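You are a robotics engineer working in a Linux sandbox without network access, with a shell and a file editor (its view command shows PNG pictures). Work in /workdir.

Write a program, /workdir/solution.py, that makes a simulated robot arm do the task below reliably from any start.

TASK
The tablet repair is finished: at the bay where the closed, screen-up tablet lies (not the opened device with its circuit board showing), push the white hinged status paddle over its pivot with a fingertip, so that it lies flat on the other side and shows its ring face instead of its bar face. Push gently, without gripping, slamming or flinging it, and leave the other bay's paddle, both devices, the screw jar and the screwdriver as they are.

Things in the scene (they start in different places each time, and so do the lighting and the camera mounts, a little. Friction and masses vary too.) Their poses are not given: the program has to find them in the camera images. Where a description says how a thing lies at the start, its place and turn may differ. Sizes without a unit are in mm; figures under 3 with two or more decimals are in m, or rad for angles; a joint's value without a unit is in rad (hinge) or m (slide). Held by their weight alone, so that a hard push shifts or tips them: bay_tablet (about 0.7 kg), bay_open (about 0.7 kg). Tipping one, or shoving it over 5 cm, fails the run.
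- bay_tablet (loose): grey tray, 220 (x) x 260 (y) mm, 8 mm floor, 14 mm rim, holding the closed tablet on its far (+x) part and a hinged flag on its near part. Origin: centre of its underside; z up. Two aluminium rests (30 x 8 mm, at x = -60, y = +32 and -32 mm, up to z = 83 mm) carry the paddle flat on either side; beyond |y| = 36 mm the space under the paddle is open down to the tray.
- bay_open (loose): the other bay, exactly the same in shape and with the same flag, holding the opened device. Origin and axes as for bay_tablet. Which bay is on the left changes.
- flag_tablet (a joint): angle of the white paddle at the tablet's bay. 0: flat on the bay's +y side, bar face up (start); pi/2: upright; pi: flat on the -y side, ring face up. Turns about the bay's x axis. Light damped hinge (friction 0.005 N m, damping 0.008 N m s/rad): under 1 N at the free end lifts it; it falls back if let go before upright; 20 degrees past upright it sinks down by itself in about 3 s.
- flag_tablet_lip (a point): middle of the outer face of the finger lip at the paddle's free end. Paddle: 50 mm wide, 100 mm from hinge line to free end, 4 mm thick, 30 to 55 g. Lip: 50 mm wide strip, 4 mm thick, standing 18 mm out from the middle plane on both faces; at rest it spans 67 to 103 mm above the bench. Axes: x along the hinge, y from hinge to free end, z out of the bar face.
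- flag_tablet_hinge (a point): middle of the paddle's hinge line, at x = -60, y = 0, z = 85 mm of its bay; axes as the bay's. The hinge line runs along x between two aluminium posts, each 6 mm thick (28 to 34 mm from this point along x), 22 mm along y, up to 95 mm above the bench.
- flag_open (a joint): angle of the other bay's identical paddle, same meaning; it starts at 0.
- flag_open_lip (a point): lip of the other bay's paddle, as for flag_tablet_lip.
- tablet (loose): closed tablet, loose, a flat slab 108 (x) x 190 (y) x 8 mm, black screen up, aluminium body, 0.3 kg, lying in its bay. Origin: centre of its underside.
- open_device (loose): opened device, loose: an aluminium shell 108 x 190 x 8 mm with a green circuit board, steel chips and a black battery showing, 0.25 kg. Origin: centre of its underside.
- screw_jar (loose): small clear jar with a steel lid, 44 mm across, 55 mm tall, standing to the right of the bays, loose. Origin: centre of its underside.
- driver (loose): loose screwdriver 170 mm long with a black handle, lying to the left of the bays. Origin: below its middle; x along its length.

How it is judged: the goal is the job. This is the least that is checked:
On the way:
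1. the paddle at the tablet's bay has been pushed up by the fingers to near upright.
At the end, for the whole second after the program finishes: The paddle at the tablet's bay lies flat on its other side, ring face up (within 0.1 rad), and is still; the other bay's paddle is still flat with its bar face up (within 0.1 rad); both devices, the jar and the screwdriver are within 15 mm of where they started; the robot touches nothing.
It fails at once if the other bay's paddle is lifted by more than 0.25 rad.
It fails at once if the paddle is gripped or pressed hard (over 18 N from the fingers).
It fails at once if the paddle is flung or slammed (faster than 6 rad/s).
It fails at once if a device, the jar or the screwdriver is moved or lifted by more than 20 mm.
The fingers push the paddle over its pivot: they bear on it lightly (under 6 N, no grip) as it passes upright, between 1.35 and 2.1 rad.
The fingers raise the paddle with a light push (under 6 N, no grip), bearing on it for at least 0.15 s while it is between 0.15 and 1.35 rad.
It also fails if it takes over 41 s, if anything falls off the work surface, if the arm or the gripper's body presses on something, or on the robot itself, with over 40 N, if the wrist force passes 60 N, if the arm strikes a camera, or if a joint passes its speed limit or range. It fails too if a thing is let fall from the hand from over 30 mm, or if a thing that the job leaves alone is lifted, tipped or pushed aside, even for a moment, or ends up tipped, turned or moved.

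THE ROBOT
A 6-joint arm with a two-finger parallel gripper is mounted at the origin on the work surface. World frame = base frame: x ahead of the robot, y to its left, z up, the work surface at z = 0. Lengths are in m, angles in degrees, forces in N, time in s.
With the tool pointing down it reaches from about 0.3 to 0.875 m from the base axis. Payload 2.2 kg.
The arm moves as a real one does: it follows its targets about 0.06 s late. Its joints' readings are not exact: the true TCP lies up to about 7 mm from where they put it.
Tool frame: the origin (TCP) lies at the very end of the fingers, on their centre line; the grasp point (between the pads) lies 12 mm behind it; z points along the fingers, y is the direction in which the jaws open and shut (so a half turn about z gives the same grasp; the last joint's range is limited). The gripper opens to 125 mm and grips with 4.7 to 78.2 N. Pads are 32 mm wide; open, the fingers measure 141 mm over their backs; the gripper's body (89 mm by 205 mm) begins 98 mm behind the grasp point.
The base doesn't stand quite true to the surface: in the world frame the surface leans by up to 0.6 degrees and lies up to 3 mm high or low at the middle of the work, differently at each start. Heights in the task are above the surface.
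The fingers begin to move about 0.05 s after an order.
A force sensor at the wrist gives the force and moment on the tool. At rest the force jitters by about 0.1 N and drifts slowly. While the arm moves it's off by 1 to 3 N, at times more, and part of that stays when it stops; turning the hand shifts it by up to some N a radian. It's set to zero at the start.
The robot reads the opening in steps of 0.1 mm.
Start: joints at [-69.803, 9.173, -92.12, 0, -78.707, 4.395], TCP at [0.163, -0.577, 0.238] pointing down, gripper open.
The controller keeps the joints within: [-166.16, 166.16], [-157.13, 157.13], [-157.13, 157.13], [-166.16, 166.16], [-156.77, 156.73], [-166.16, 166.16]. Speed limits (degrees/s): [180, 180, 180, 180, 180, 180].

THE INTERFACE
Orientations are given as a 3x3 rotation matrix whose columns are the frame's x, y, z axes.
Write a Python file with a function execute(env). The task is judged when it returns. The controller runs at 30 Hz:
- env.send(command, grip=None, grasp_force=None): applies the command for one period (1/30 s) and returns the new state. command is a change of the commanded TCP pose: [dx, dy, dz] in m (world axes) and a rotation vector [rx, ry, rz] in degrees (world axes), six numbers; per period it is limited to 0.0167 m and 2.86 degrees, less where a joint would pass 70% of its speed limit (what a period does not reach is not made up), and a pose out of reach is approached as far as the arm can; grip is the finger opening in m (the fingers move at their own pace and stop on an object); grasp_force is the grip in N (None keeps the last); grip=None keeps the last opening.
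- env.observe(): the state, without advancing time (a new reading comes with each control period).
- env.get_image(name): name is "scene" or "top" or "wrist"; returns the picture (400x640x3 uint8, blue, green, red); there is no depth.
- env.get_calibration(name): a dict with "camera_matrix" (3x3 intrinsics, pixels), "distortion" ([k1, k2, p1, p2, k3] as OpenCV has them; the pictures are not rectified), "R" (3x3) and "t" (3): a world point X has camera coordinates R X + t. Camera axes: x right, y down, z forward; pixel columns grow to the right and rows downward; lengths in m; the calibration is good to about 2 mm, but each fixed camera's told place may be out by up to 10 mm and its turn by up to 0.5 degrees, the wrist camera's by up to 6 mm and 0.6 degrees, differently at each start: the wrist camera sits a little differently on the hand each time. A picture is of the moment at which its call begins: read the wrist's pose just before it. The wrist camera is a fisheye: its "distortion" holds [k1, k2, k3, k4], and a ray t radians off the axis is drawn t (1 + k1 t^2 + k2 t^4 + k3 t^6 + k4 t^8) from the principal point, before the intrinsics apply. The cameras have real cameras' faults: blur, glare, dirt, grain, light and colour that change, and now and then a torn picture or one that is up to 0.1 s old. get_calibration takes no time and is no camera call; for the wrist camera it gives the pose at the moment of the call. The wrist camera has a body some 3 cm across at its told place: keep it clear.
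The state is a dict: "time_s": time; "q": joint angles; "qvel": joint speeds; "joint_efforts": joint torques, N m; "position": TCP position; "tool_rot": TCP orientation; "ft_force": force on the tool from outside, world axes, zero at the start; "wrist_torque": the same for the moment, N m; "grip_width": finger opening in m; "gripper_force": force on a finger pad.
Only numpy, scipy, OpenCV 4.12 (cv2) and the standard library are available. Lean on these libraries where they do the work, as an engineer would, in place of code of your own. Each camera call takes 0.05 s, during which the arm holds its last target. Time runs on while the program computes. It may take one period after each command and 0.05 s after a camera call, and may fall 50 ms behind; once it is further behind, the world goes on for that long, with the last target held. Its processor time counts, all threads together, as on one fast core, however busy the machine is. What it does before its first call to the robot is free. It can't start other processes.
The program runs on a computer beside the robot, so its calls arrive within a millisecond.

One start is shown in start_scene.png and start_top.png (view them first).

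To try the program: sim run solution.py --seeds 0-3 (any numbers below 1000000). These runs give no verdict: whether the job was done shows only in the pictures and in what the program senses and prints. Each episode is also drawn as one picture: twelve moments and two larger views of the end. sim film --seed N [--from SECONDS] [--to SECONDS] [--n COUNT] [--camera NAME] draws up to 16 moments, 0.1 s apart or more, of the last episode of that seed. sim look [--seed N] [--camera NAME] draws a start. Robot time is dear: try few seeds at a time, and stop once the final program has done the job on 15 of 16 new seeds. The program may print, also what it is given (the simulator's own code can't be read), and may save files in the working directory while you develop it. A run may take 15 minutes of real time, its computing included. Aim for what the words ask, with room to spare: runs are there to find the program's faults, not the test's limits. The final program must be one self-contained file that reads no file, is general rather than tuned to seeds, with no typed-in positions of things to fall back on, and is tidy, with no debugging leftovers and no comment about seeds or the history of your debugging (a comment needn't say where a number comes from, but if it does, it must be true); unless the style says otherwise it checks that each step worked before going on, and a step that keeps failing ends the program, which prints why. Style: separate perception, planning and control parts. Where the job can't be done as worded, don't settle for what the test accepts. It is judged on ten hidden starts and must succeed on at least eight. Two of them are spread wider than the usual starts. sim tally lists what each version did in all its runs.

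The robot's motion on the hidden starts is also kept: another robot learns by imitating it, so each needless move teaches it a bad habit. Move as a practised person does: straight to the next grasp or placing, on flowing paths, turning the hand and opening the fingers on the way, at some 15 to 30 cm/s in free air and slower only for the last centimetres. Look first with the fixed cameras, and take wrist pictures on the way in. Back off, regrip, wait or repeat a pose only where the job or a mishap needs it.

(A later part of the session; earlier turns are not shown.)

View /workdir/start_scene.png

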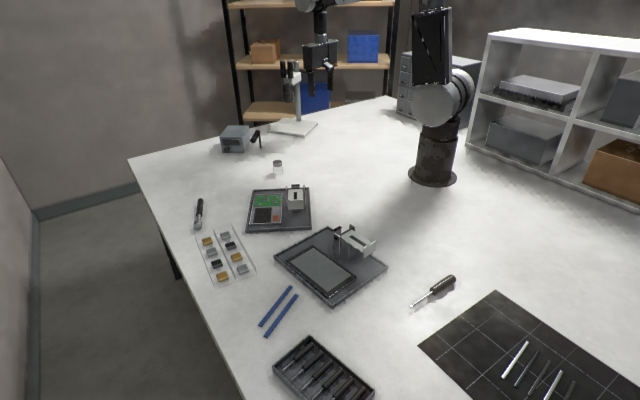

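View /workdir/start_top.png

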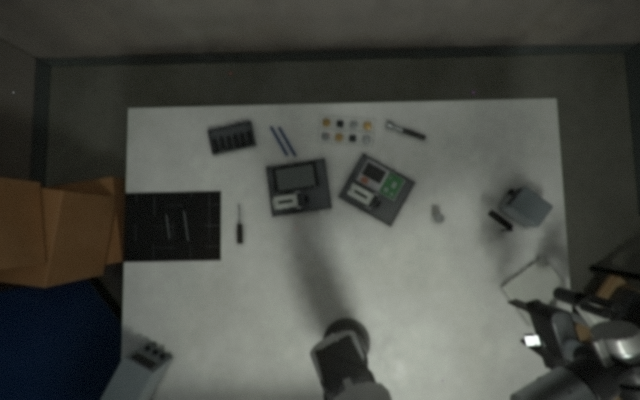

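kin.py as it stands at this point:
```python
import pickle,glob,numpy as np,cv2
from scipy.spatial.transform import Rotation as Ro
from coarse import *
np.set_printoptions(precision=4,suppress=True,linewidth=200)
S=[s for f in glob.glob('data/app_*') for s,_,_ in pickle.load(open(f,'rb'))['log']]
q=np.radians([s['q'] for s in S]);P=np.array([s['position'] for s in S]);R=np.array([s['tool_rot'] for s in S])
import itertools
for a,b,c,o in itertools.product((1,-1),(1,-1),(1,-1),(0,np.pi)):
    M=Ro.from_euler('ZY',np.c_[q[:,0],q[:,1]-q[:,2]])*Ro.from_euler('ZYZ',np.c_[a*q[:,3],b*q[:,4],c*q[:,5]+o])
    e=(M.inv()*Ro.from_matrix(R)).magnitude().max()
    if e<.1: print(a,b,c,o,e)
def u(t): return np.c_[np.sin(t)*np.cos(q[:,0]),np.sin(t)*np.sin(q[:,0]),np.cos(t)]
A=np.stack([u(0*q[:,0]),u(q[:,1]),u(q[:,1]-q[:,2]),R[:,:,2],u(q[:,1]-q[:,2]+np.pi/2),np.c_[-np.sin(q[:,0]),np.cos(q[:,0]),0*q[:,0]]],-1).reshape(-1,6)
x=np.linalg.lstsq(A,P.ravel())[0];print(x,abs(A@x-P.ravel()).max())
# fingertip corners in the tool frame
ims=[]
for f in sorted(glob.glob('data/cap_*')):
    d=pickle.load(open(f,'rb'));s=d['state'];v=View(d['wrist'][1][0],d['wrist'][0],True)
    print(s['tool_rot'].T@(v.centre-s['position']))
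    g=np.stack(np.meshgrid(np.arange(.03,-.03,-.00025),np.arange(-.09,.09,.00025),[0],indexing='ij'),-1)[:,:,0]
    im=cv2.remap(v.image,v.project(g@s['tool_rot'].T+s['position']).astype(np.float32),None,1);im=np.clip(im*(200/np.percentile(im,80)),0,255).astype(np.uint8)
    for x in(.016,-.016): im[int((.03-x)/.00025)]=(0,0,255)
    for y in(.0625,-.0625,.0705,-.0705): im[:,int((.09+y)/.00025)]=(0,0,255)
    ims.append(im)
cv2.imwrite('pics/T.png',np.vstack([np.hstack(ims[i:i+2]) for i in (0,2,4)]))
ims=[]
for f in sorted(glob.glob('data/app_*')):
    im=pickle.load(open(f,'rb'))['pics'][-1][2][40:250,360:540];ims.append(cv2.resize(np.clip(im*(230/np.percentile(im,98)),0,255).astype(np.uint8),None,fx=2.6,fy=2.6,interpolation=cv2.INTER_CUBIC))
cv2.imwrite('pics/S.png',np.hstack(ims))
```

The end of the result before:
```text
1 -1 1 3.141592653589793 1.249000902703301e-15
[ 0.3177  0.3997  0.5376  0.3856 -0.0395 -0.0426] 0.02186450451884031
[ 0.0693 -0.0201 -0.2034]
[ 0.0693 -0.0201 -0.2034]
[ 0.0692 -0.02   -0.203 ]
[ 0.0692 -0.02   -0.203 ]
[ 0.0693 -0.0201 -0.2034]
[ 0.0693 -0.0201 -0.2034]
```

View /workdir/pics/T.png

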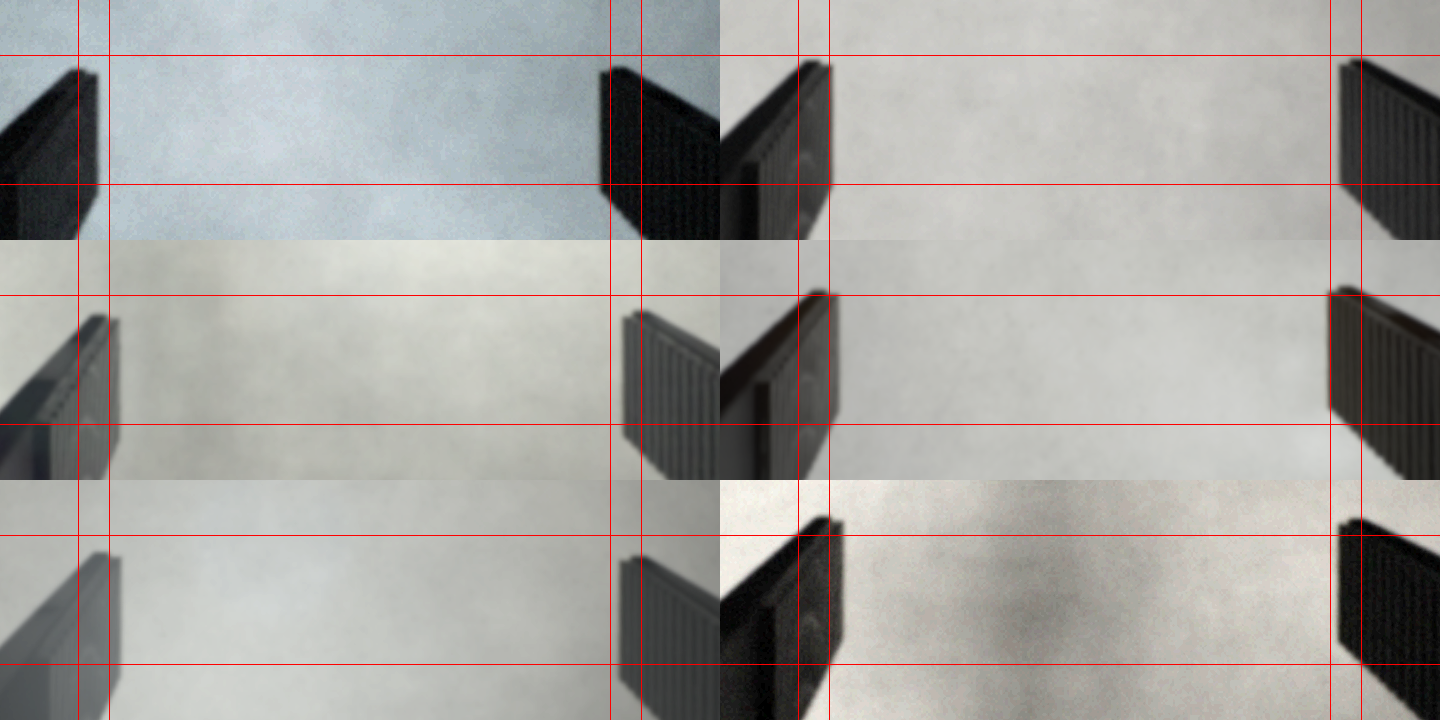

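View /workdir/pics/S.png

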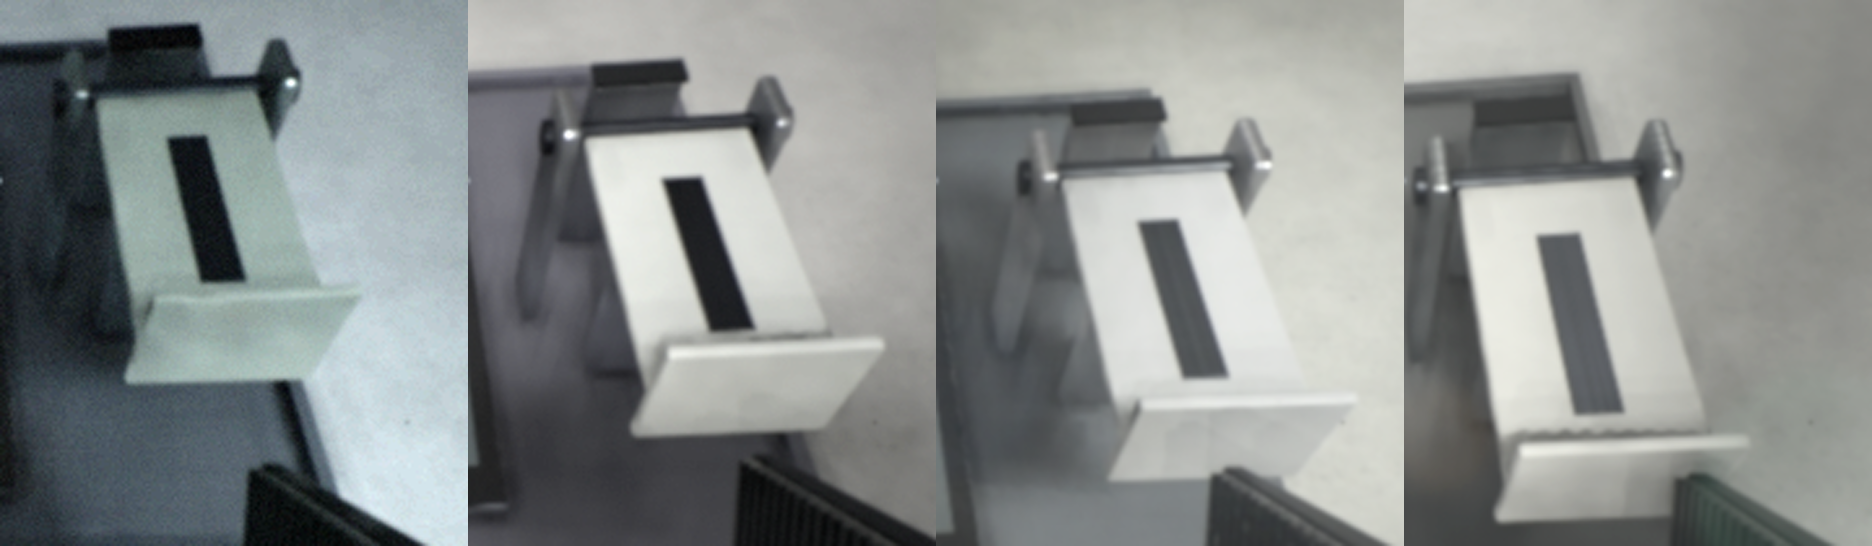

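```bash
cd /workdir; sed -i '/^# fingertip/,$d' kin.py; cat >> kin.py <<'E'
F1=Ro.from_euler('z',q[:,0]);F2=F1*Ro.from_euler('y',q[:,1]);F3=F2*Ro.from_euler('y',-q[:,2]);F4=F3*Ro.from_euler('z',q[:,3]);F5=F4*Ro.from_euler('y',-q[:,4])
m=lambda F,k:F.as_matrix()[:,:,k]
A=np.stack([m(F1,0),m(F1,1),m(F1,2),m(F2,0),m(F2,2),m(F3,0),m(F3,2),m(F4,0),m(F4,1),m(F5,0),m(F5,2),R[:,:,0],R[:,:,1]],-1).reshape(-1,13)
x=np.linalg.lstsq(A,P.ravel())[0];print(x,abs(A@x-P.ravel()).max())
E
python3 kin.py; ls; python3 - <<'E'
import pickle,glob,numpy as np
np.set_printoptions(precision=1,suppress=True,linewidth=200)
for f in glob.glob('/workdir/data/app_*'):
    d=pickle.load(open(f,'rb')); print(np.array([np.linalg.norm(s['ft_force']) for s,_,_ in d['log'][-80:]]))
E
```

```text
1 -1 1 3.141592653589793 1.249000902703301e-15
[ 0.3177  0.3997  0.5376  0.3856 -0.0395 -0.0426] 0.02186450451884031
[-0.      0.0159  0.3396 -0.      0.4041  0.      0.5444 -0.     -0.0618 -0.      0.3934 -0.     -0.    ] 1.4432899320127035e-15
app.py
cap.py
coarse.py
data
kin.py
pics
start_scene.png
start_top.png
v.py
[ 1.2  1.3  1.8  1.4  0.7  0.7  0.9  1.4  1.3  1.7  1.7  1.2  1.1  0.9  0.9  1.7  1.4  0.9  8.  10.6  4.   2.4  4.   2.3  1.1  2.7  4.6  3.3  7.1  6.5  3.7  0.9  2.9  3.   2.5  1.5  1.6  1.5  1.5
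  1.8  1.6  1.1  1.9  1.   0.3  0.7  0.3  0.5  0.7  1.   1.8  1.1  0.9  0.5  0.4  0.7  0.8  1.   1.4  1.   0.7  0.3  0.6  0.8  1.   1.2  1.4  1.5  1.3  1.   0.5  0.7  0.9  1.1  1.2  1.2  0.9  0.7
  0.6  0.9]
[ 1.7  1.1  0.9  0.9  1.4  1.7  1.4  0.5  1.2  0.8  1.3  0.9  0.4  0.7  0.7 10.7  7.8  7.   4.2  0.8  1.5  1.9  0.9  7.9  5.9  6.6  5.7  6.   2.9  1.8  0.3  2.8  3.1  3.3  3.4  1.1  1.4  1.2  0.9
  1.6  2.1  2.6  2.6  1.1  0.7  0.3  0.4  1.   1.7  2.4  2.3  1.4  0.7  0.6  0.2  0.3  1.3  1.7  1.9  0.9  0.8  0.6  0.7  0.3  1.2  1.3  1.   0.4  0.9  1.   1.   0.9  0.8  0.6  0.5  1.   0.9  0.8
  0.7  0.8]
[1.3 0.6 0.8 0.4 0.6 0.7 1.3 0.9 1.  1.6 0.7 0.6 2.3 2.2 2.  1.9 1.7 2.5 2.1 4.3 3.  2.1 3.6 3.4 3.4 3.5 2.7 1.2 3.  4.  2.2 1.4 2.2 2.3 2.4 1.3 0.5 0.9 0.6 1.4 0.5 0.5 1.7 0.8 1.  1.5 1.4 0.5 0.4
 0.3 1.3 0.5 0.9 0.9 0.8 0.5 4.  2.8 3.2 4.  4.4 4.4 4.3 3.6 3.3 2.8 2.6 2.6 1.9 1.2 0.9 0.9 1.4 1.1 0.8 0.8 0.9 1.2 1.  1. ]
[0.6 0.4 0.8 0.3 0.6 0.8 0.9 1.  0.5 0.7 1.  1.8 1.4 0.9 0.8 0.9 0.8 1.2 1.  0.7 7.2 8.6 5.  2.3 4.2 5.1 5.7 4.1 4.7 2.1 1.7 2.3 2.4 1.9 0.4 1.3 2.8 1.2 0.7 1.9 1.9 0.8 0.8 0.8 2.1 0.9 0.6 1.5 1.
 0.7 0.2 0.7 1.1 0.8 0.4 0.7 0.9 0.5 0.6 0.8 1.1 0.7 0.3 0.8 0.5 0.7 1.4 1.3 1.  0.4 0.6 0.4 0.3 0.7 0.8 0.3 0.3 0.3 0.3 0.5]
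```

```bash
cd /workdir; cat > solution.py <<'E'
"""Push the status paddle at the closed tablet's bay over its pivot with one fingertip.

The fixed cameras find both trays and tell the closed tablet from the opened device.
The open hand travels to the paddle's free end, tilting on the way, while the wrist
camera refines the paddle's pose. One fingertip slips under the lip, follows an arc
about the hinge until the paddle is well past upright, and withdraws as it sinks.

Units are m, rad, s and N. A bay pose is the array [x, y, z, yaw] in the world frame.
"""
from collections import deque
from dataclasses import dataclass

import cv2
import numpy as np
from scipy import ndimage
from scipy.interpolate import BSpline, make_interp_spline
from scipy.optimize import least_squares
from scipy.spatial.transform import Rotation, Slerp

cv2.setNumThreads(1)

# Bay geometry, in the bay's frame.
TRAY_HALF = (0.110, 0.130)
RIM_HEIGHT = 0.014
DEVICE_TOP = 0.016
HINGE = np.array([-0.060, 0.0, 0.085])

# Paddle geometry, from the middle of the hinge line.
PADDLE_LENGTH = 0.100
PADDLE_HALF_WIDTH = 0.025
FACE_HEIGHT = 0.002
LIP_HEIGHT = 0.018
MARK_CENTRE = 0.0525
BAR_HALF = (0.0055, 0.0275)
RING_RADII = (0.010, 0.018)

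# Hand geometry, in the tool frame, with the jaws open as they are at the start.
FINGER_HALF_WIDTH = 0.016
PAD_Y = 0.0625
FINGER_Y = 0.0665
BODY_BOX = (np.array([-0.060, -0.103, -0.280]), np.array([0.045, 0.103, -0.110]))


class StepFailed(Exception):
    """A step cannot be completed; the message says why."""


def to_world(bay, points):
    return points @ Rotation.from_euler("z", bay[3]).as_matrix().T + bay[:3]


def plane_grid(xs, ys, z):
    return np.stack(np.meshgrid(xs, ys, [z], indexing="ij"), axis=-1)[:, :, 0]


def lip_distance(bay_a, bay_b):
    """How far apart two bay poses put the resting paddle's lip."""
    lip = HINGE + [0.0, PADDLE_LENGTH, 0.0]
    return np.linalg.norm(to_world(bay_a, lip) - to_world(bay_b, lip))


# --------------------------------------------------------------------------------------
# Perception
# --------------------------------------------------------------------------------------

MAP_CELL = 0.005
MAP_X = np.arange(0.15, 1.0, MAP_CELL)
MAP_Y = np.arange(-0.7, 0.7, MAP_CELL)
MAP_YAW = np.radians(np.arange(-87, 90, 3))
MIN_TRAY_SCORE = 0.22
MIN_GREEN_LEAD = 0.06
MIN_MARK_MATCH = 0.6
MIN_EDGE_SHARE = 0.55


class View:
    """A picture with the calibration that held when it was taken."""

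    def __init__(self, image, calibration, fisheye):
        self.image = image
        self.fisheye = fisheye
        self.matrix, self.distortion, self.rot, self.shift = (
            np.array(calibration[key], float)
            for key in ("camera_matrix", "distortion", "R", "t"))
        grey = cv2.cvtColor(image.astype(np.float32), cv2.COLOR_BGR2GRAY)
        white = max(float(np.percentile(grey[::4, ::4], 90)), 1.0)
        self.grey = cv2.GaussianBlur(grey, (0, 0), 0.8) / white

    def project(self, points):
        local = points.reshape(-1, 3) @ self.rot.T + self.shift
        model = cv2.fisheye if self.fisheye else cv2
        pixels, _ = model.projectPoints(local[:, None], np.zeros(3), np.zeros(3),
                                        self.matrix, self.distortion)
        return pixels.reshape(*points.shape[:-1], 2)


def sample(image, pixels):
    return cv2.remap(image, pixels.astype(np.float32), None, cv2.INTER_LINEAR,
                     borderMode=cv2.BORDER_REPLICATE)


def tray_scores(view):
    """Evidence for a dark tray-sized rectangle, indexed by (yaw, x, y)."""
    plan = sample(view.grey, view.project(plane_grid(MAP_X, MAP_Y, RIM_HEIGHT / 2)))
    slope = np.array(np.gradient(np.log(cv2.GaussianBlur(plan, (0, 0), 0.7) + 0.03)))
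    slope /= np.hypot(*slope) + 0.04
    rows, cols = plan.shape
    pad = int(np.hypot(*TRAY_HALF) / MAP_CELL) + 1
    slope_x, slope_y = np.pad(slope, ((0, 0), (pad, pad), (pad, pad)))
    along = np.linspace(-0.9, 0.9, 12)[:, None]
    scores = []
    for yaw in MAP_YAW:
        axes = np.float32([[np.cos(yaw), np.sin(yaw)], [-np.sin(yaw), np.cos(yaw)]])
        sides = []
        for k in (0, 1):
            rise = slope_x * axes[k, 0] + slope_y * axes[k, 1]
            rise *= np.abs(rise) / len(along)
            for sign in (-1, 1):
                side = sign * TRAY_HALF[k] * axes[k] + along * TRAY_HALF[1 - k] * axes[1 - k]
                cells = np.rint(side / MAP_CELL).astype(int) + pad
                sides.append(sign * sum(rise[i:i + rows, j:j + cols] for i, j in cells))
        scores.append((np.mean(sides, axis=0) + np.min(sides, axis=0)) / 2)
    return np.array(scores)


def greenness(view, bay):
    """How much greener the greenest part of a bay's device is than the rest of it."""
    area = plane_grid(np.linspace(-0.01, 0.10, 23), np.linspace(-0.11, 0.11, 45), DEVICE_TOP)
    colour = sample(cv2.blur(view.image, (3, 3)), view.project(to_world(bay, area)))
    green = np.log(colour + 3.0) @ [-0.5, 1.0, -0.5]
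    return np.percentile(green, 92) - np.percentile(green, 60)


def find_trays(views):
    """The two likeliest trays, each as (pose, score, greenness of its device)."""
    scores = [tray_scores(view) for view in views]
    slack = np.array([1, 3, 3])  # cells by which a camera may be out
    joint = np.mean([0.9 * ndimage.maximum_filter(s, 2 * slack + 1) + 0.1 * s
                     for s in scores], axis=0)
    trays = []
    for _ in range(2):
        peak = np.unravel_index(joint.argmax(), joint.shape)
        low = np.maximum(peak - slack, 0)
        window = tuple(map(slice, low, peak + slack + 1))
        poses, weights = [], []
        for score in scores:
            k, i, j = low + np.unravel_index(score[window].argmax(), score[window].shape)
            poses.append(np.array([MAP_X[i], MAP_Y[j], 0.0, MAP_YAW[k]]))
            weights.append(max(score[k, i, j], 0.01) ** 2)
        pose = np.average(poses, axis=0, weights=weights)
        trays.append((pose, joint[peak], np.mean(list(map(greenness, views, poses)))))
        joint[:, np.hypot(MAP_X[:, None] - pose[0], MAP_Y - pose[1]) < 2 * TRAY_HALF[0]] = 0
    return trays


class Outline:
    """Points along model edges, each edge given as (start, end, way to its brighter side)."""

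    def __init__(self, edges, spacing):
        rows = []
        for start, end, bright in np.array(edges, float):
            length = np.linalg.norm(end - start)
            for share in np.linspace(0, 1, max(int(length / spacing), 4) + 2)[1:-1]:
                rows.append((start + share * (end - start), (end - start) / length, bright))
        points, tangents, brights = np.moveaxis(np.array(rows), 1, 0)
        self.points = points
        self.probes = np.array([points, points + 1e-3 * tangents, points + 1e-3 * brights])

    def _match(self, view, probes, reach):
        """The strongest picture edge within reach pixels of each model point."""
        pixels, ahead, bright = view.project(probes)
        normals = (ahead - pixels)[:, ::-1] * [1, -1]
        normals *= np.sign(np.sum(normals * (bright - pixels), axis=1, keepdims=True))
        normals /= np.linalg.norm(normals, axis=1, keepdims=True) + 1e-12
        offsets = np.arange(-reach, reach + 0.1, 0.25)
        lines = pixels[:, None] + offsets[:, None] * normals[:, None]
        rise = (sample(view.grey, lines + normals[:, None])
                - sample(view.grey, lines - normals[:, None]))
        rise = ndimage.gaussian_filter1d(rise, 2.0, axis=1, mode="nearest")
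        found = pixels + offsets[rise.argmax(axis=1), None] * normals
        return found, normals, np.clip((rise.max(axis=1) - 0.02) / 0.08, 0, 1)

    def fit(self, view, place, guess, spread, reaches):
        """Fit the parameters of place(parameters, points), expected within spread of guess.

        Returns them with the share of the outline that then lies on picture edges.
        """
        def misses(params):
            pixels = view.project(place(params, self.points))
            return np.sum((pixels - found) * normals, axis=1)

        def residuals(params):
            return np.r_[weights * misses(params), 0.5 * (params - guess) / spread]

        fitted = guess
        for reach in reaches:
            found, normals, weights = self._match(view, place(fitted, self.probes), reach)
            fitted = least_squares(residuals, fitted, x_scale=spread, loss="cauchy",
                                   f_scale=reach / 5, ftol=1e-3, max_nfev=12).x
        return fitted, np.mean((np.abs(misses(fitted)) < 1.2) & (weights > 0.1))


def paddle_outline():
    """The bar, the plate's sides and the lip of a resting paddle, in the bay's frame."""
    bar_x, z = BAR_HALF[0], FACE_HEIGHT
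    width, end, lip = PADDLE_HALF_WIDTH, PADDLE_LENGTH, LIP_HEIGHT
    edges = [((-width, end, -lip), (width, end, -lip), (0, 0, 1))]
    for s in (-1, 1):
        bar_y, other_y = MARK_CENTRE + s * BAR_HALF[1], MARK_CENTRE - s * BAR_HALF[1]
        edges += [((s * bar_x, bar_y, z), (s * bar_x, other_y, z), (s, 0, 0)),
                  ((-bar_x, bar_y, z), (bar_x, bar_y, z), (0, s, 0)),
                  ((s * width, 0.01, z), (s * width, 0.08, z), (-s, 0, 0)),
                  ((s * width, end, -lip), (s * width, end, lip), (-s, 0, 0))]
    return Outline([(HINGE + a, HINGE + b, bright) for a, b, bright in edges], 0.004)


def fingertip_outline():
    """The silhouette of both fingertips from the wrist camera, in the tool frame."""
    x = FINGER_HALF_WIDTH - 0.0005
    edges = []
    for s in (-1, 1):
        y = s * PAD_Y
        edges += [((-x, y, 0), (x, y, 0), (0, -s, 0)),
                  ((x, y, 0), (x, y + s * 0.007, 0), (1, 0, 0)),
                  ((-x, y, 0), (-x, y, -0.02), (-1, 0, 0))]
    return Outline(edges, 0.002)


PADDLE_OUTLINE = paddle_outline()
FINGERTIP_OUTLINE = fingertip_outline()


def match_mark(view, bay, mark, reach):
    """Seek the "bar" on the bay's +y side or the "ring" on its -y side, lying flat.

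    Returns the best correlation within reach, and the bay pose that it implies.
    """
    cell = 0.001
    half = np.array([PADDLE_HALF_WIDTH - 0.002, BAR_HALF[1] + 0.005])
    half, margin = np.rint(half / cell).astype(int), round(reach / cell)

    def patch(extra):
        return plane_grid(*(cell * np.arange(-n, n + 1) for n in half + extra), FACE_HEIGHT)

    x, y, _ = np.moveaxis(patch(0), -1, 0)
    if mark == "bar":
        side, dark = 1, (np.abs(x) <= BAR_HALF[0]) & (np.abs(y) <= BAR_HALF[1])
    else:
        side, dark = -1, (np.hypot(x, y) >= RING_RADII[0]) & (np.hypot(x, y) <= RING_RADII[1])
    area = to_world(bay, patch(margin) + HINGE + [0, side * MARK_CENTRE, 0])
    match = cv2.matchTemplate(sample(view.grey, view.project(area)), np.float32(~dark),
                              cv2.TM_CCOEFF_NORMED)
    offset = cell * (np.array(np.unravel_index(match.argmax(), match.shape)) - margin)
    return match.max(), np.r_[to_world(bay, np.r_[offset, 0]), bay[3]]


def locate_paddle(view, bay):
    """The bay pose from a wrist picture of its resting paddle; None if that is not seen."""
    _, guess = match_mark(view, bay, "bar", 0.04)
    pose, share = PADDLE_OUTLINE.fit(view, to_world, guess,
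                                     np.array([0.02, 0.02, 0.006, 0.1]), (7, 4, 2.5))
    seen = share > MIN_EDGE_SHARE and match_mark(view, pose, "bar", 0.001)[0] > MIN_MARK_MATCH
    return pose if seen else None


class Eyes:
    """Takes the pictures and answers questions about the scene."""

    def __init__(self, env):
        self.env = env
        self.mount_error = np.zeros(3)  # where the hand is seen less where it is, tool frame

    def _view(self, name):
        calibration = self.env.get_calibration(name)
        return View(self.env.get_image(name), calibration, fisheye=name == "wrist")

    def _wrist_view(self):
        tool_rot = self.env.observe()["tool_rot"]
        view = self._view("wrist")
        view.shift += view.rot @ tool_rot @ self.mount_error
        return view

    def find_bays(self):
        """Poses of the closed tablet's bay and of the other bay, from the fixed cameras."""
        for _ in range(4):
            trays = find_trays([self._view("top"), self._view("scene")])
            poses, scores, greens = zip(*sorted(trays, key=lambda tray: tray[2]))
            if min(scores) < MIN_TRAY_SCORE:
                trouble = "the fixed cameras do not show two bays"
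            elif greens[1] - greens[0] < MIN_GREEN_LEAD:
                trouble = "the closed tablet cannot be told from the opened device"
            else:
                return poses
        raise StepFailed(trouble)

    def calibrate_wrist(self):
        """Correct the wrist camera's told place by where it sees the fingertips."""
        def place(error, points):
            return (points + error) @ np.transpose(state["tool_rot"]) + state["position"]

        for _ in range(3):
            state = self.env.observe()
            error, share = FINGERTIP_OUTLINE.fit(self._view("wrist"), place, np.zeros(3),
                                                 np.full(3, 0.006), (16, 8, 3))
            if share > 0.7 and np.linalg.norm(error) < 0.012:
                self.mount_error = error
                return
        print("Fingertips not made out; using the wrist camera's told place.")

    def locate_paddle(self, bay):
        return locate_paddle(self._wrist_view(), bay)

    def face_showing(self, bay):
        """"ring" or "bar" if the paddle lies flat with that face up, otherwise None."""
        view = self._wrist_view()
        match, mark = max((match_mark(view, bay, mark, 0.007)[0], mark)
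                          for mark in ("ring", "bar"))
        return mark if match > MIN_MARK_MATCH else None


# --------------------------------------------------------------------------------------
# Planning
# --------------------------------------------------------------------------------------

# Arm dimensions, fitted to its joint and TCP readings.
SHOULDER_HEIGHT, SHOULDER_SIDE = 0.3396, 0.0159
UPPER_ARM, FOREARM = 0.4041, 0.5444
WRIST_SIDE, HAND_LENGTH = -0.0618, 0.3934

# Paths are those of the spot on the near finger's side that bears on the lip.
TOUCH_POINT = np.array([FINGER_HALF_WIDTH, FINGER_Y, -0.021])
PUSH_FROM, PUSH_TO = np.radians([-5.5, 130.0])  # paddle angles
END_TILT = np.radians(20)
PUSH_EASE = 0.0025  # the arc widens by this much, so that the lip slides and cannot wedge
TRAVEL_HEIGHT = 0.215

TRAVEL_SPEED, LOOK_SPEED, TOUCH_SPEED, PUSH_SPEED = 0.28, 0.11, 0.05, 0.13
TURN_SPEED = np.radians(60)
ACCELERATION = 0.6
LOOK_DISTANCES = (0.135, 0.095, 0.07)  # path left to go when wrist pictures are taken
COMMIT_DISTANCE = 0.055  # path left to go by which the paddle must have been located


def smoothstep(share):
    share = np.clip(share, 0, 1)
    return share * share * (3 - 2 * share)


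def path_lengths(points):
    return np.r_[0, np.cumsum(np.linalg.norm(np.diff(points, axis=0), axis=1))]


@dataclass
class Path:
    """Poses of the touch point, with the speed allowed at each."""
    points: np.ndarray
    rotations: Rotation
    speeds: np.ndarray


class Trajectory:
    """A path timed from rest to rest within the speed and acceleration limits."""

    def __init__(self, path):
        lengths = path_lengths(path.points)
        steps = np.diff(lengths)
        heading = np.gradient(path.points, lengths, axis=0)
        bend = np.linalg.norm(np.gradient(heading, lengths, axis=0), axis=1)
        turns = (path.rotations[1:] * path.rotations[:-1].inv()).magnitude()
        speeds = np.minimum(path.speeds, np.sqrt(ACCELERATION / (bend + 1e-9)))
        speeds[1:] = np.minimum(speeds[1:], TURN_SPEED * steps / (turns + 1e-12))
        speeds[[0, -1]] = 0
        gain = 2 * ACCELERATION * np.abs(lengths[:, None] - lengths)
        speeds = np.sqrt(np.min(speeds ** 2 + gain, axis=1))
        self._times = np.r_[0, np.cumsum(2 * steps / (speeds[1:] + speeds[:-1]))]
        self._to_go = lengths[-1] - lengths
        self._point = make_interp_spline(self._times, path.points, k=3)
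        self._rotation = Slerp(self._times, path.rotations)
        self.duration = self._times[-1]

    def pose(self, time):
        return self._point(time), self._rotation(time)

    def time_at(self, to_go):
        return np.interp(-to_go, -self._to_go, self._times)


def hand_rotations(bay, tilts, lean, twist):
    """Camera toward the bay's -y; the wrist tilts toward its +y and leans toward its -x."""
    down = Rotation.from_matrix([[0, -1, 0], [-1, 0, 0], [0, 0, -1]])
    tilted = Rotation.from_rotvec(np.multiply.outer(tilts, [-1, 0, 0]))
    return (Rotation.from_euler("z", bay[3]) * tilted * down
            * Rotation.from_euler("XZ", [lean, twist]))


def arc_points(angles):
    """Where the touch point meets the lip's lower edge at these paddle angles, bay frame."""
    radius = np.hypot(PADDLE_LENGTH, LIP_HEIGHT) + PUSH_EASE * np.tanh(angles / 0.5)
    polar = angles - np.arctan2(LIP_HEIGHT, PADDLE_LENGTH)
    return HINGE + np.stack([0 * polar, radius * np.cos(polar), radius * np.sin(polar)], -1)


def approach_path(start, bay, posture, count=300):
    """One curve over the flags, down beyond the paddle's free end and in under its lip."""
    tilt, lean, twist, bow = posture
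    point, rotation = start
    under = arc_points(PUSH_FROM)
    above, *descent = to_world(bay, np.array([
        [under[0], under[1] + 0.065, TRAVEL_HEIGHT], under + [0, 0.070, 0.045],
        under + [0, 0.030, 0.013], under]))
    span = above - point
    middle = point + 0.4 * span
    middle[:2] *= 1 + bow / np.linalg.norm(middle[:2])
    lead_in = above - span * min(0.4, 0.13 / np.linalg.norm(span))
    controls = np.array([point, middle, lead_in, above, *descent])
    knots = np.r_[0, 0, 0, np.linspace(0, 1, len(controls) - 2), 1, 1, 1]
    points = BSpline(knots, controls, 3)(np.linspace(0, 1, count))
    done = path_lengths(points)
    turn = Slerp([0, 1], Rotation.concatenate([rotation, hand_rotations(bay, tilt, lean, twist)]))
    turned = smoothstep(done / max(done[-1] - LOOK_DISTANCES[1], done[-1] / 2))
    speeds = np.interp(done[-1] - done,
                       [0.01, COMMIT_DISTANCE, LOOK_DISTANCES[0], LOOK_DISTANCES[0] + 0.07],
                       [TOUCH_SPEED, LOOK_SPEED, LOOK_SPEED, TRAVEL_SPEED])
    return Path(points, turn(turned), speeds)


def push_path(bay, posture, count=120):
    """The arc about the hinge; the hand straightens so that the finger stays on the lip."""
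    tilt, lean, twist, _ = posture
    share = np.linspace(0, 1, count)
    angles = PUSH_FROM + (PUSH_TO - PUSH_FROM) * share
    tilts = tilt + (END_TILT - tilt) * smoothstep((share - 0.1) / 0.9)
    return Path(to_world(bay, arc_points(angles)), hand_rotations(bay, tilts, lean, twist),
                np.interp(angles, [0.05, 0.6], [TOUCH_SPEED, PUSH_SPEED]))


def withdraw_path(bay, posture, count=40):
    """Up and back from the sinking paddle, which also clears the wrist camera's view."""
    _, lean, twist, _ = posture
    start = arc_points(PUSH_TO)
    return Path(to_world(bay, np.linspace(start, start + [0, 0.05, 0.05], count)),
                hand_rotations(bay, np.full(count, END_TILT), lean, twist),
                np.full(count, TRAVEL_SPEED))


def arm_demands(tcps, rotations):
    """Shoulder-to-wrist distance and last joint angle for each tool pose, elbow up."""
    tool_x, tool_y, tool_z = np.moveaxis(rotations.as_matrix(), -1, 0)
    pitch_axis = np.zeros_like(tcps)
    for _ in range(5):  # the wrist's offset lies along its pitch axis, found by iteration
        x, y, z = (tcps - HAND_LENGTH * tool_z - WRIST_SIDE * pitch_axis).T
        radius, height = np.hypot(x, y), z - SHOULDER_HEIGHT
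        base = np.arctan2(y, x) - np.arctan2(SHOULDER_SIDE, radius)
        stretch = np.hypot(radius, height)
        cosine = (stretch ** 2 + FOREARM ** 2 - UPPER_ARM ** 2) / (2 * stretch * FOREARM)
        slope = np.arctan2(radius, height) + np.arccos(np.clip(cosine, -1, 1))
        forearm = np.c_[np.sin(slope) * np.cos(base), np.sin(slope) * np.sin(base), np.cos(slope)]
        pitch_axis = np.cross(forearm, tool_z)
        pitch_axis /= np.linalg.norm(pitch_axis, axis=1, keepdims=True)
    roll = np.arctan2(np.sum(pitch_axis * -tool_x, axis=1), np.sum(pitch_axis * -tool_y, axis=1))
    return stretch, np.unwrap(roll)


def margins(start, bay, other_bay, posture):
    """Room left to full stretch, full fold, the last joint's stop and the other flag.

    Each is scaled so that 0 is the least acceptable and 1 is comfortable.
    """
    paths = approach_path(start, bay, posture, 30), push_path(bay, posture, 8)
    rotations = Rotation.concatenate([path.rotations for path in paths])
    tcps = np.vstack([path.points for path in paths]) - rotations.apply(TOUCH_POINT)
    stretch, roll = arm_demands(tcps, rotations)
    flag_top = HINGE + plane_grid(np.linspace(-0.034, 0.034, 3),
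                                  np.linspace(-0.036, PADDLE_LENGTH, 6), LIP_HEIGHT)
    flag = (to_world(other_bay, flag_top.reshape(-1, 3)) - tcps[:, None]) @ rotations.as_matrix()
    gap = np.maximum(BODY_BOX[0] - flag, flag - BODY_BOX[1]).max(axis=-1).min()
    return np.array([(0.935 - stretch.max()) / 0.08, (stretch.min() - 0.26) / 0.10,
                     (163 - np.degrees(np.abs(roll).max())) / 10, (gap - 0.005) / 0.03])


def choose_posture(start, bay, other_bay):
    """The hand's tilt, lean and twist, and the travel's outward bow, that leave ample room."""
    ideal = np.r_[np.radians([50, 10, 0]), 0.01]
    lowest = np.r_[np.radians([36, 0, -25]), 0.0]
    highest = np.r_[np.radians([52, 35, 25]), 0.3]
    give = np.r_[np.radians([12, 40, 20]), 0.3]

    def discomfort(posture):
        shortfall = np.maximum(1 - margins(start, bay, other_bay, posture), 0)
        return np.r_[(posture - ideal) / give, 3 * shortfall]

    posture = least_squares(discomfort, ideal, bounds=(lowest, highest), x_scale=give,
                            ftol=1e-2, max_nfev=15).x
    if margins(start, bay, other_bay, posture).min() < 0:
        raise StepFailed("no hand posture reaches the paddle with enough room")
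    return posture


# --------------------------------------------------------------------------------------
# Control
# --------------------------------------------------------------------------------------

PERIOD = 1 / 30
SERVO_LAG = 0.06
TRIM_GAIN = 0.06  # share of the tracking error taken out per period
BLEND_GAIN = 0.3  # per period, for each of the two filters that ease in a new bay pose
FORCE_LIMIT = 6.0
AGREEMENT = 0.003
MAX_LOOKS = 7
MAX_ATTEMPTS = 3
SETTLE_TIME = 3.5
LAST_ATTEMPT_START = 28.0


class Arm:
    """Streams touch-point poses to the controller, trimming out steady tracking error."""

    def __init__(self, env):
        self.env = env
        self.state = env.observe()
        self._target = self._measured()
        self._recent = deque([self._target] * 3, maxlen=3)
        self._forces = deque([self.state["ft_force"]], maxlen=30)

    def _measured(self):
        return np.array(self.state["position"]), Rotation.from_matrix(self.state["tool_rot"])

    @staticmethod
    def _change(start, end):
        return np.r_[end[0] - start[0], (end[1] * start[1].inv()).as_rotvec(degrees=True)]

    def pose(self):
        tcp, rotation = self._target
        return tcp + rotation.apply(TOUCH_POINT), rotation

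    def force(self, periods):
        """The wrist force, averaged over the last few periods."""
        return np.mean(list(self._forces)[-periods:], axis=0)

    def step(self, point, rotation):
        target = point - rotation.apply(TOUCH_POINT), rotation
        due = self._recent[-1 - round(SERVO_LAG / PERIOD)]
        trim = TRIM_GAIN * self._change(self._measured(), due)
        self.state = self.env.send(self._change(self._target, target) + trim)
        self._target = target
        self._recent.append(target)
        self._forces.append(self.state["ft_force"])

    def hold(self, duration):
        for _ in range(round(duration / PERIOD)):
            self.step(*self.pose())


class Attempt:
    """One go at the paddle. Its paths move with the bay as the bay's pose is refined."""

    def __init__(self, arm, eyes, bay, other_bay):
        self.arm, self.eyes = arm, eyes
        self.bay = self._planned = self._easing = self._followed = bay
        posture = choose_posture(arm.pose(), bay, other_bay)
        self._approach = Trajectory(approach_path(arm.pose(), bay, posture))
        self._push = Trajectory(push_path(bay, posture))
        self._withdraw = Trajectory(withdraw_path(bay, posture))
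        self._clock = {self._approach: 0.0, self._push: 0.0, self._withdraw: 0.0}

    def _step(self, trajectory):
        self._easing = self._easing + BLEND_GAIN * (self.bay - self._easing)
        self._followed = self._followed + BLEND_GAIN * (self._easing - self._followed)
        point, rotation = trajectory.pose(self._clock[trajectory])
        turn = Rotation.from_euler("z", self._followed[3] - self._planned[3])
        self.arm.step(turn.apply(point - self._planned[:3]) + self._followed[:3], turn * rotation)

    def _advance(self, trajectory, to_go=0.0, free_force=None):
        """Go on until to_go is left. False if the force strays too far from free_force."""
        while self._clock[trajectory] < trajectory.time_at(to_go):
            self._clock[trajectory] = min(self._clock[trajectory] + PERIOD, trajectory.duration)
            self._step(trajectory)
            if (free_force is not None
                    and np.linalg.norm(self.arm.force(3) - free_force) > FORCE_LIMIT):
                return False
        return True

    def _back_out(self):
        """Retrace the way in, as far as where the paddle is first looked at."""
        for trajectory, until in ((self._push, 0.0),
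                                  (self._approach, self._approach.time_at(LOOK_DISTANCES[0]))):
            while self._clock[trajectory] > until:
                self._clock[trajectory] = max(self._clock[trajectory] - PERIOD, until)
                self._step(trajectory)

    def _home_in(self):
        """Approach, taking wrist pictures until two of them agree on the paddle's pose."""
        sightings = []
        for look in range(MAX_LOOKS):
            on_the_way = look < len(LOOK_DISTANCES)
            self._advance(self._approach, LOOK_DISTANCES[look] if on_the_way else COMMIT_DISTANCE)
            seen = self.eyes.locate_paddle(self.bay)
            if seen is None:
                continue
            self.bay = seen
            if any(lip_distance(seen, earlier) < AGREEMENT for earlier in sightings):
                break
            sightings.append(seen)
        else:
            raise StepFailed("the wrist camera cannot locate the resting paddle")
        self._advance(self._approach, COMMIT_DISTANCE)
        while lip_distance(self._followed, self.bay) > 2 * AGREEMENT:
            self._step(self._approach)

    def _settled_face(self):
        deadline = self.arm.state["time_s"] + SETTLE_TIME
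        while self.arm.state["time_s"] < deadline:
            face = self.eyes.face_showing(self.bay)
            self.arm.hold(0.2)
            if face:
                return face
        raise StepFailed("the paddle is not seen lying flat on either side")

    def run(self):
        """None once the ring face lies up, otherwise what went wrong."""
        self._home_in()
        free_force = self.arm.force(30)
        if not (self._advance(self._approach, free_force=free_force)
                and self._advance(self._push, free_force=free_force)):
            self._back_out()
            return "the finger met too much resistance"
        self._advance(self._withdraw)
        return None if self._settled_face() == "ring" else "the paddle still lies bar face up"


def execute(env):
    eyes = Eyes(env)
    try:
        bay, other_bay = eyes.find_bays()
        eyes.calibrate_wrist()
        arm = Arm(env)
        for number in range(1, MAX_ATTEMPTS + 1):
            attempt = Attempt(arm, eyes, bay, other_bay)
            trouble = attempt.run()
            if trouble is None:
                print("Done: the paddle at the tablet's bay lies ring face up.")
                return
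            print(f"Attempt {number}: {trouble}.")
            if arm.state["time_s"] > LAST_ATTEMPT_START:
                break
            bay = attempt.bay
        raise StepFailed(f"no attempts left, and {trouble}")
    except StepFailed as failure:
        print(f"Stopped: {failure}.")
E
cat > t1.py <<'E'
import pickle,glob,time,solution as S
from solution import *
np.set_printoptions(precision=1,suppress=True,linewidth=200)
ims=[]
for f in sorted(glob.glob('data/cap_*')):
    d=pickle.load(open(f,'rb')); s=d['state']
    t=time.process_time(); tr=find_trays([View(d[n][1][0],d[n][0],False) for n in('top','scene')]); print(f,[(round(float(b),2),round(float(c),2)) for a,b,c in tr],time.process_time()-t)
    for im in d['wrist'][1][:2]:
        e,sh=FINGERTIP_OUTLINE.fit(View(im,d['wrist'][0],True),lambda e,p:(p+e)@s['tool_rot'].T+s['position'],np.zeros(3),np.full(3,.006),(16,8,3)); print('  tip',e*1e3,sh)
    try: a=pickle.load(open(f.replace('cap','app'),'rb'))
    except: continue
    for k,(st,cal,im) in enumerate(a['pics']):
        t=time.process_time(); v=View(im,cal,True); v.shift+=v.rot@st['tool_rot']@e; p=locate_paddle(v,a['bay']); t=time.process_time()-t
        if p is None: print('   none'); continue
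        L=HINGE+[0,.1,0]; print('   ',(to_world(p,L)-to_world(a['bay'],L))*1e3,round(np.degrees(p[3]-a['bay'][3]),1),round(match_mark(v,p,'bar',.001)[0],2),round(t,3))
        if k==3:
            g=sample(v.grey,v.project(to_world(p,HINGE+plane_grid(np.arange(-.04,.04,.0001),np.arange(-.01,.13,.0001),.002))))
            px=np.gradient(ndimage.gaussian_filter1d(g[:,450:800].mean(1),4)); py=np.gradient(ndimage.gaussian_filter1d(g[370:430].mean(0),4))
            print('      bar',(300+px[300:400].argmin())/10-40,(400+px[400:500].argmax())/10-40,(250+py[250:500].argmin())/10-10,(800+py[800:950].argmax())/10-10,'plate',(100+px[100:200].argmax())/10-40,(600+px[600:700].argmin())/10-40)
            o=cv2.resize(cv2.cvtColor(np.clip(v.grey*200,0,255).astype(np.uint8),8),None,fx=4,fy=4,interpolation=2)
            for u in v.project(to_world(p,PADDLE_OUTLINE.points)): cv2.circle(o,tuple(np.rint(u*4+1.5).astype(int)),1,(0,0,255),-1)
            ims.append(o[280:960,1480:1980])
cv2.imwrite('pics/S.png',np.hstack(ims))
E
python3 t1.py
```

View /workdir/pics/S.png

```text
data/cap_13600.pkl [(0.53, 0.01), (0.49, 0.33)] 0.34860365800000004
  tip [-2.1 -2.9 -0.9] 0.9482758620689655
  tip [-2.1 -2.9 -0.8] 0.9482758620689655
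    [ -1.  -14.3  -3.2] 1.2 0.92 0.012
    [  0.5 -16.2  -5.1] 1.1 0.93 0.01
    [  0.  -12.8   0.5] 1.1 0.94 0.009
    [ -0.  -12.9   0.5] 1.1 0.94 0.01
      bar -5.799999999999997 5.799999999999997 25.0 81.9 plate -28.1 25.0
    [ -0.1 -13.    0.3] 1.3 0.95 0.012
    [  0.1 -13.1   0.3] 1.2 0.95 0.01
    [ -0.  -13.    0.4] 1.4 0.95 0.011
    [  0.4 -12.8   0.4] 0.8 0.95 0.011
data/cap_20080.pkl [(0.47, 0.32), (0.43, 0.01)] 0.2843922889999999
  tip [ 0.5  1.2 -2.8] 0.9482758620689655
  tip [ 0.5  1.1 -2.8] 0.9482758620689655
    [-5.6  5.6 -7.3] 2.8 0.88 0.01
    [-4.5  5.6 -6.4] 2.7 0.94 0.01
    [-4.   6.1 -5. ] 2.6 0.94 0.01
    [-4.3  6.2 -4.9] 2.8 0.94 0.01
      bar -5.799999999999997 5.299999999999997 25.0 81.0 plate -23.7 25.200000000000003
    [-4.1  6.  -4.8] 2.6 0.94 0.012
    [-4.4  5.9 -4.9] 2.8 0.93 0.011
    [-4.1  6.  -4.6] 2.6 0.93 0.012
data/cap_24912.pkl [(0.46, 0.29), (0.38, 0.01)] 0.2661769129999998
  tip [-2.9  2.7 -1. ] 0.9137931034482759
  tip [-2.9  2.7 -1.1] 0.9137931034482759
    [-11.9   2.9  -0.1] 2.4 0.95 0.01
    [-9.2  5.1  3.1] 2.6 0.9 0.009
    [-10.    4.4   2.4] 2.5 0.93 0.009
    [-10.9   3.8   1.5] 2.8 0.94 0.009
      bar -5.799999999999997 5.700000000000003 24.0 80.9 plate -24.3 25.099999999999994
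    [-10.8   4.    2.2] 2.7 0.95 0.011
    [-11.2   3.6   1.6] 2.6 0.95 0.01
    [-11.3   3.6   2. ] 2.7 0.95 0.009
data/cap_31216.pkl [(0.44, 0.27), (0.39, 0.01)] 0.2547336259999997
  tip [1.8 1.4 4.7] 0.9137931034482759
  tip [1.8 1.4 4.7] 0.9137931034482759
data/cap_3932.pkl [(0.55, 0.02), (0.5, 0.32)] 0.2665817549999998
  tip [-4.2  2.4  0.5] 0.9655172413793104
  tip [-4.2  2.4  0.5] 0.9655172413793104
    [-12.7  -6.7  -4.2] 1.2 0.82 0.01
    [-12.9  -7.5  -6.1] 1.1 0.91 0.01
    [-13.1  -7.4  -6. ] 1.1 0.91 0.009
    [-12.7  -7.3  -5.2] 1.0 0.91 0.009
      bar -6.299999999999997 5.5 22.700000000000003 81.0 plate -24.8 25.0
    [-13.6  -9.5  -7.5] 1.2 0.9 0.012
    [-14.   -9.9  -7.8] 1.1 0.89 0.013
    [-17.2 -15.9  -5.1] 3.2 0.9 0.011
data/cap_60728.pkl [(0.52, 0.02), (0.48, 0.31)] 0.2786803339999997
  tip [4.6 2.7 1.9] 0.9655172413793104
  tip [4.5 2.7 1.9] 0.9827586206896551
```

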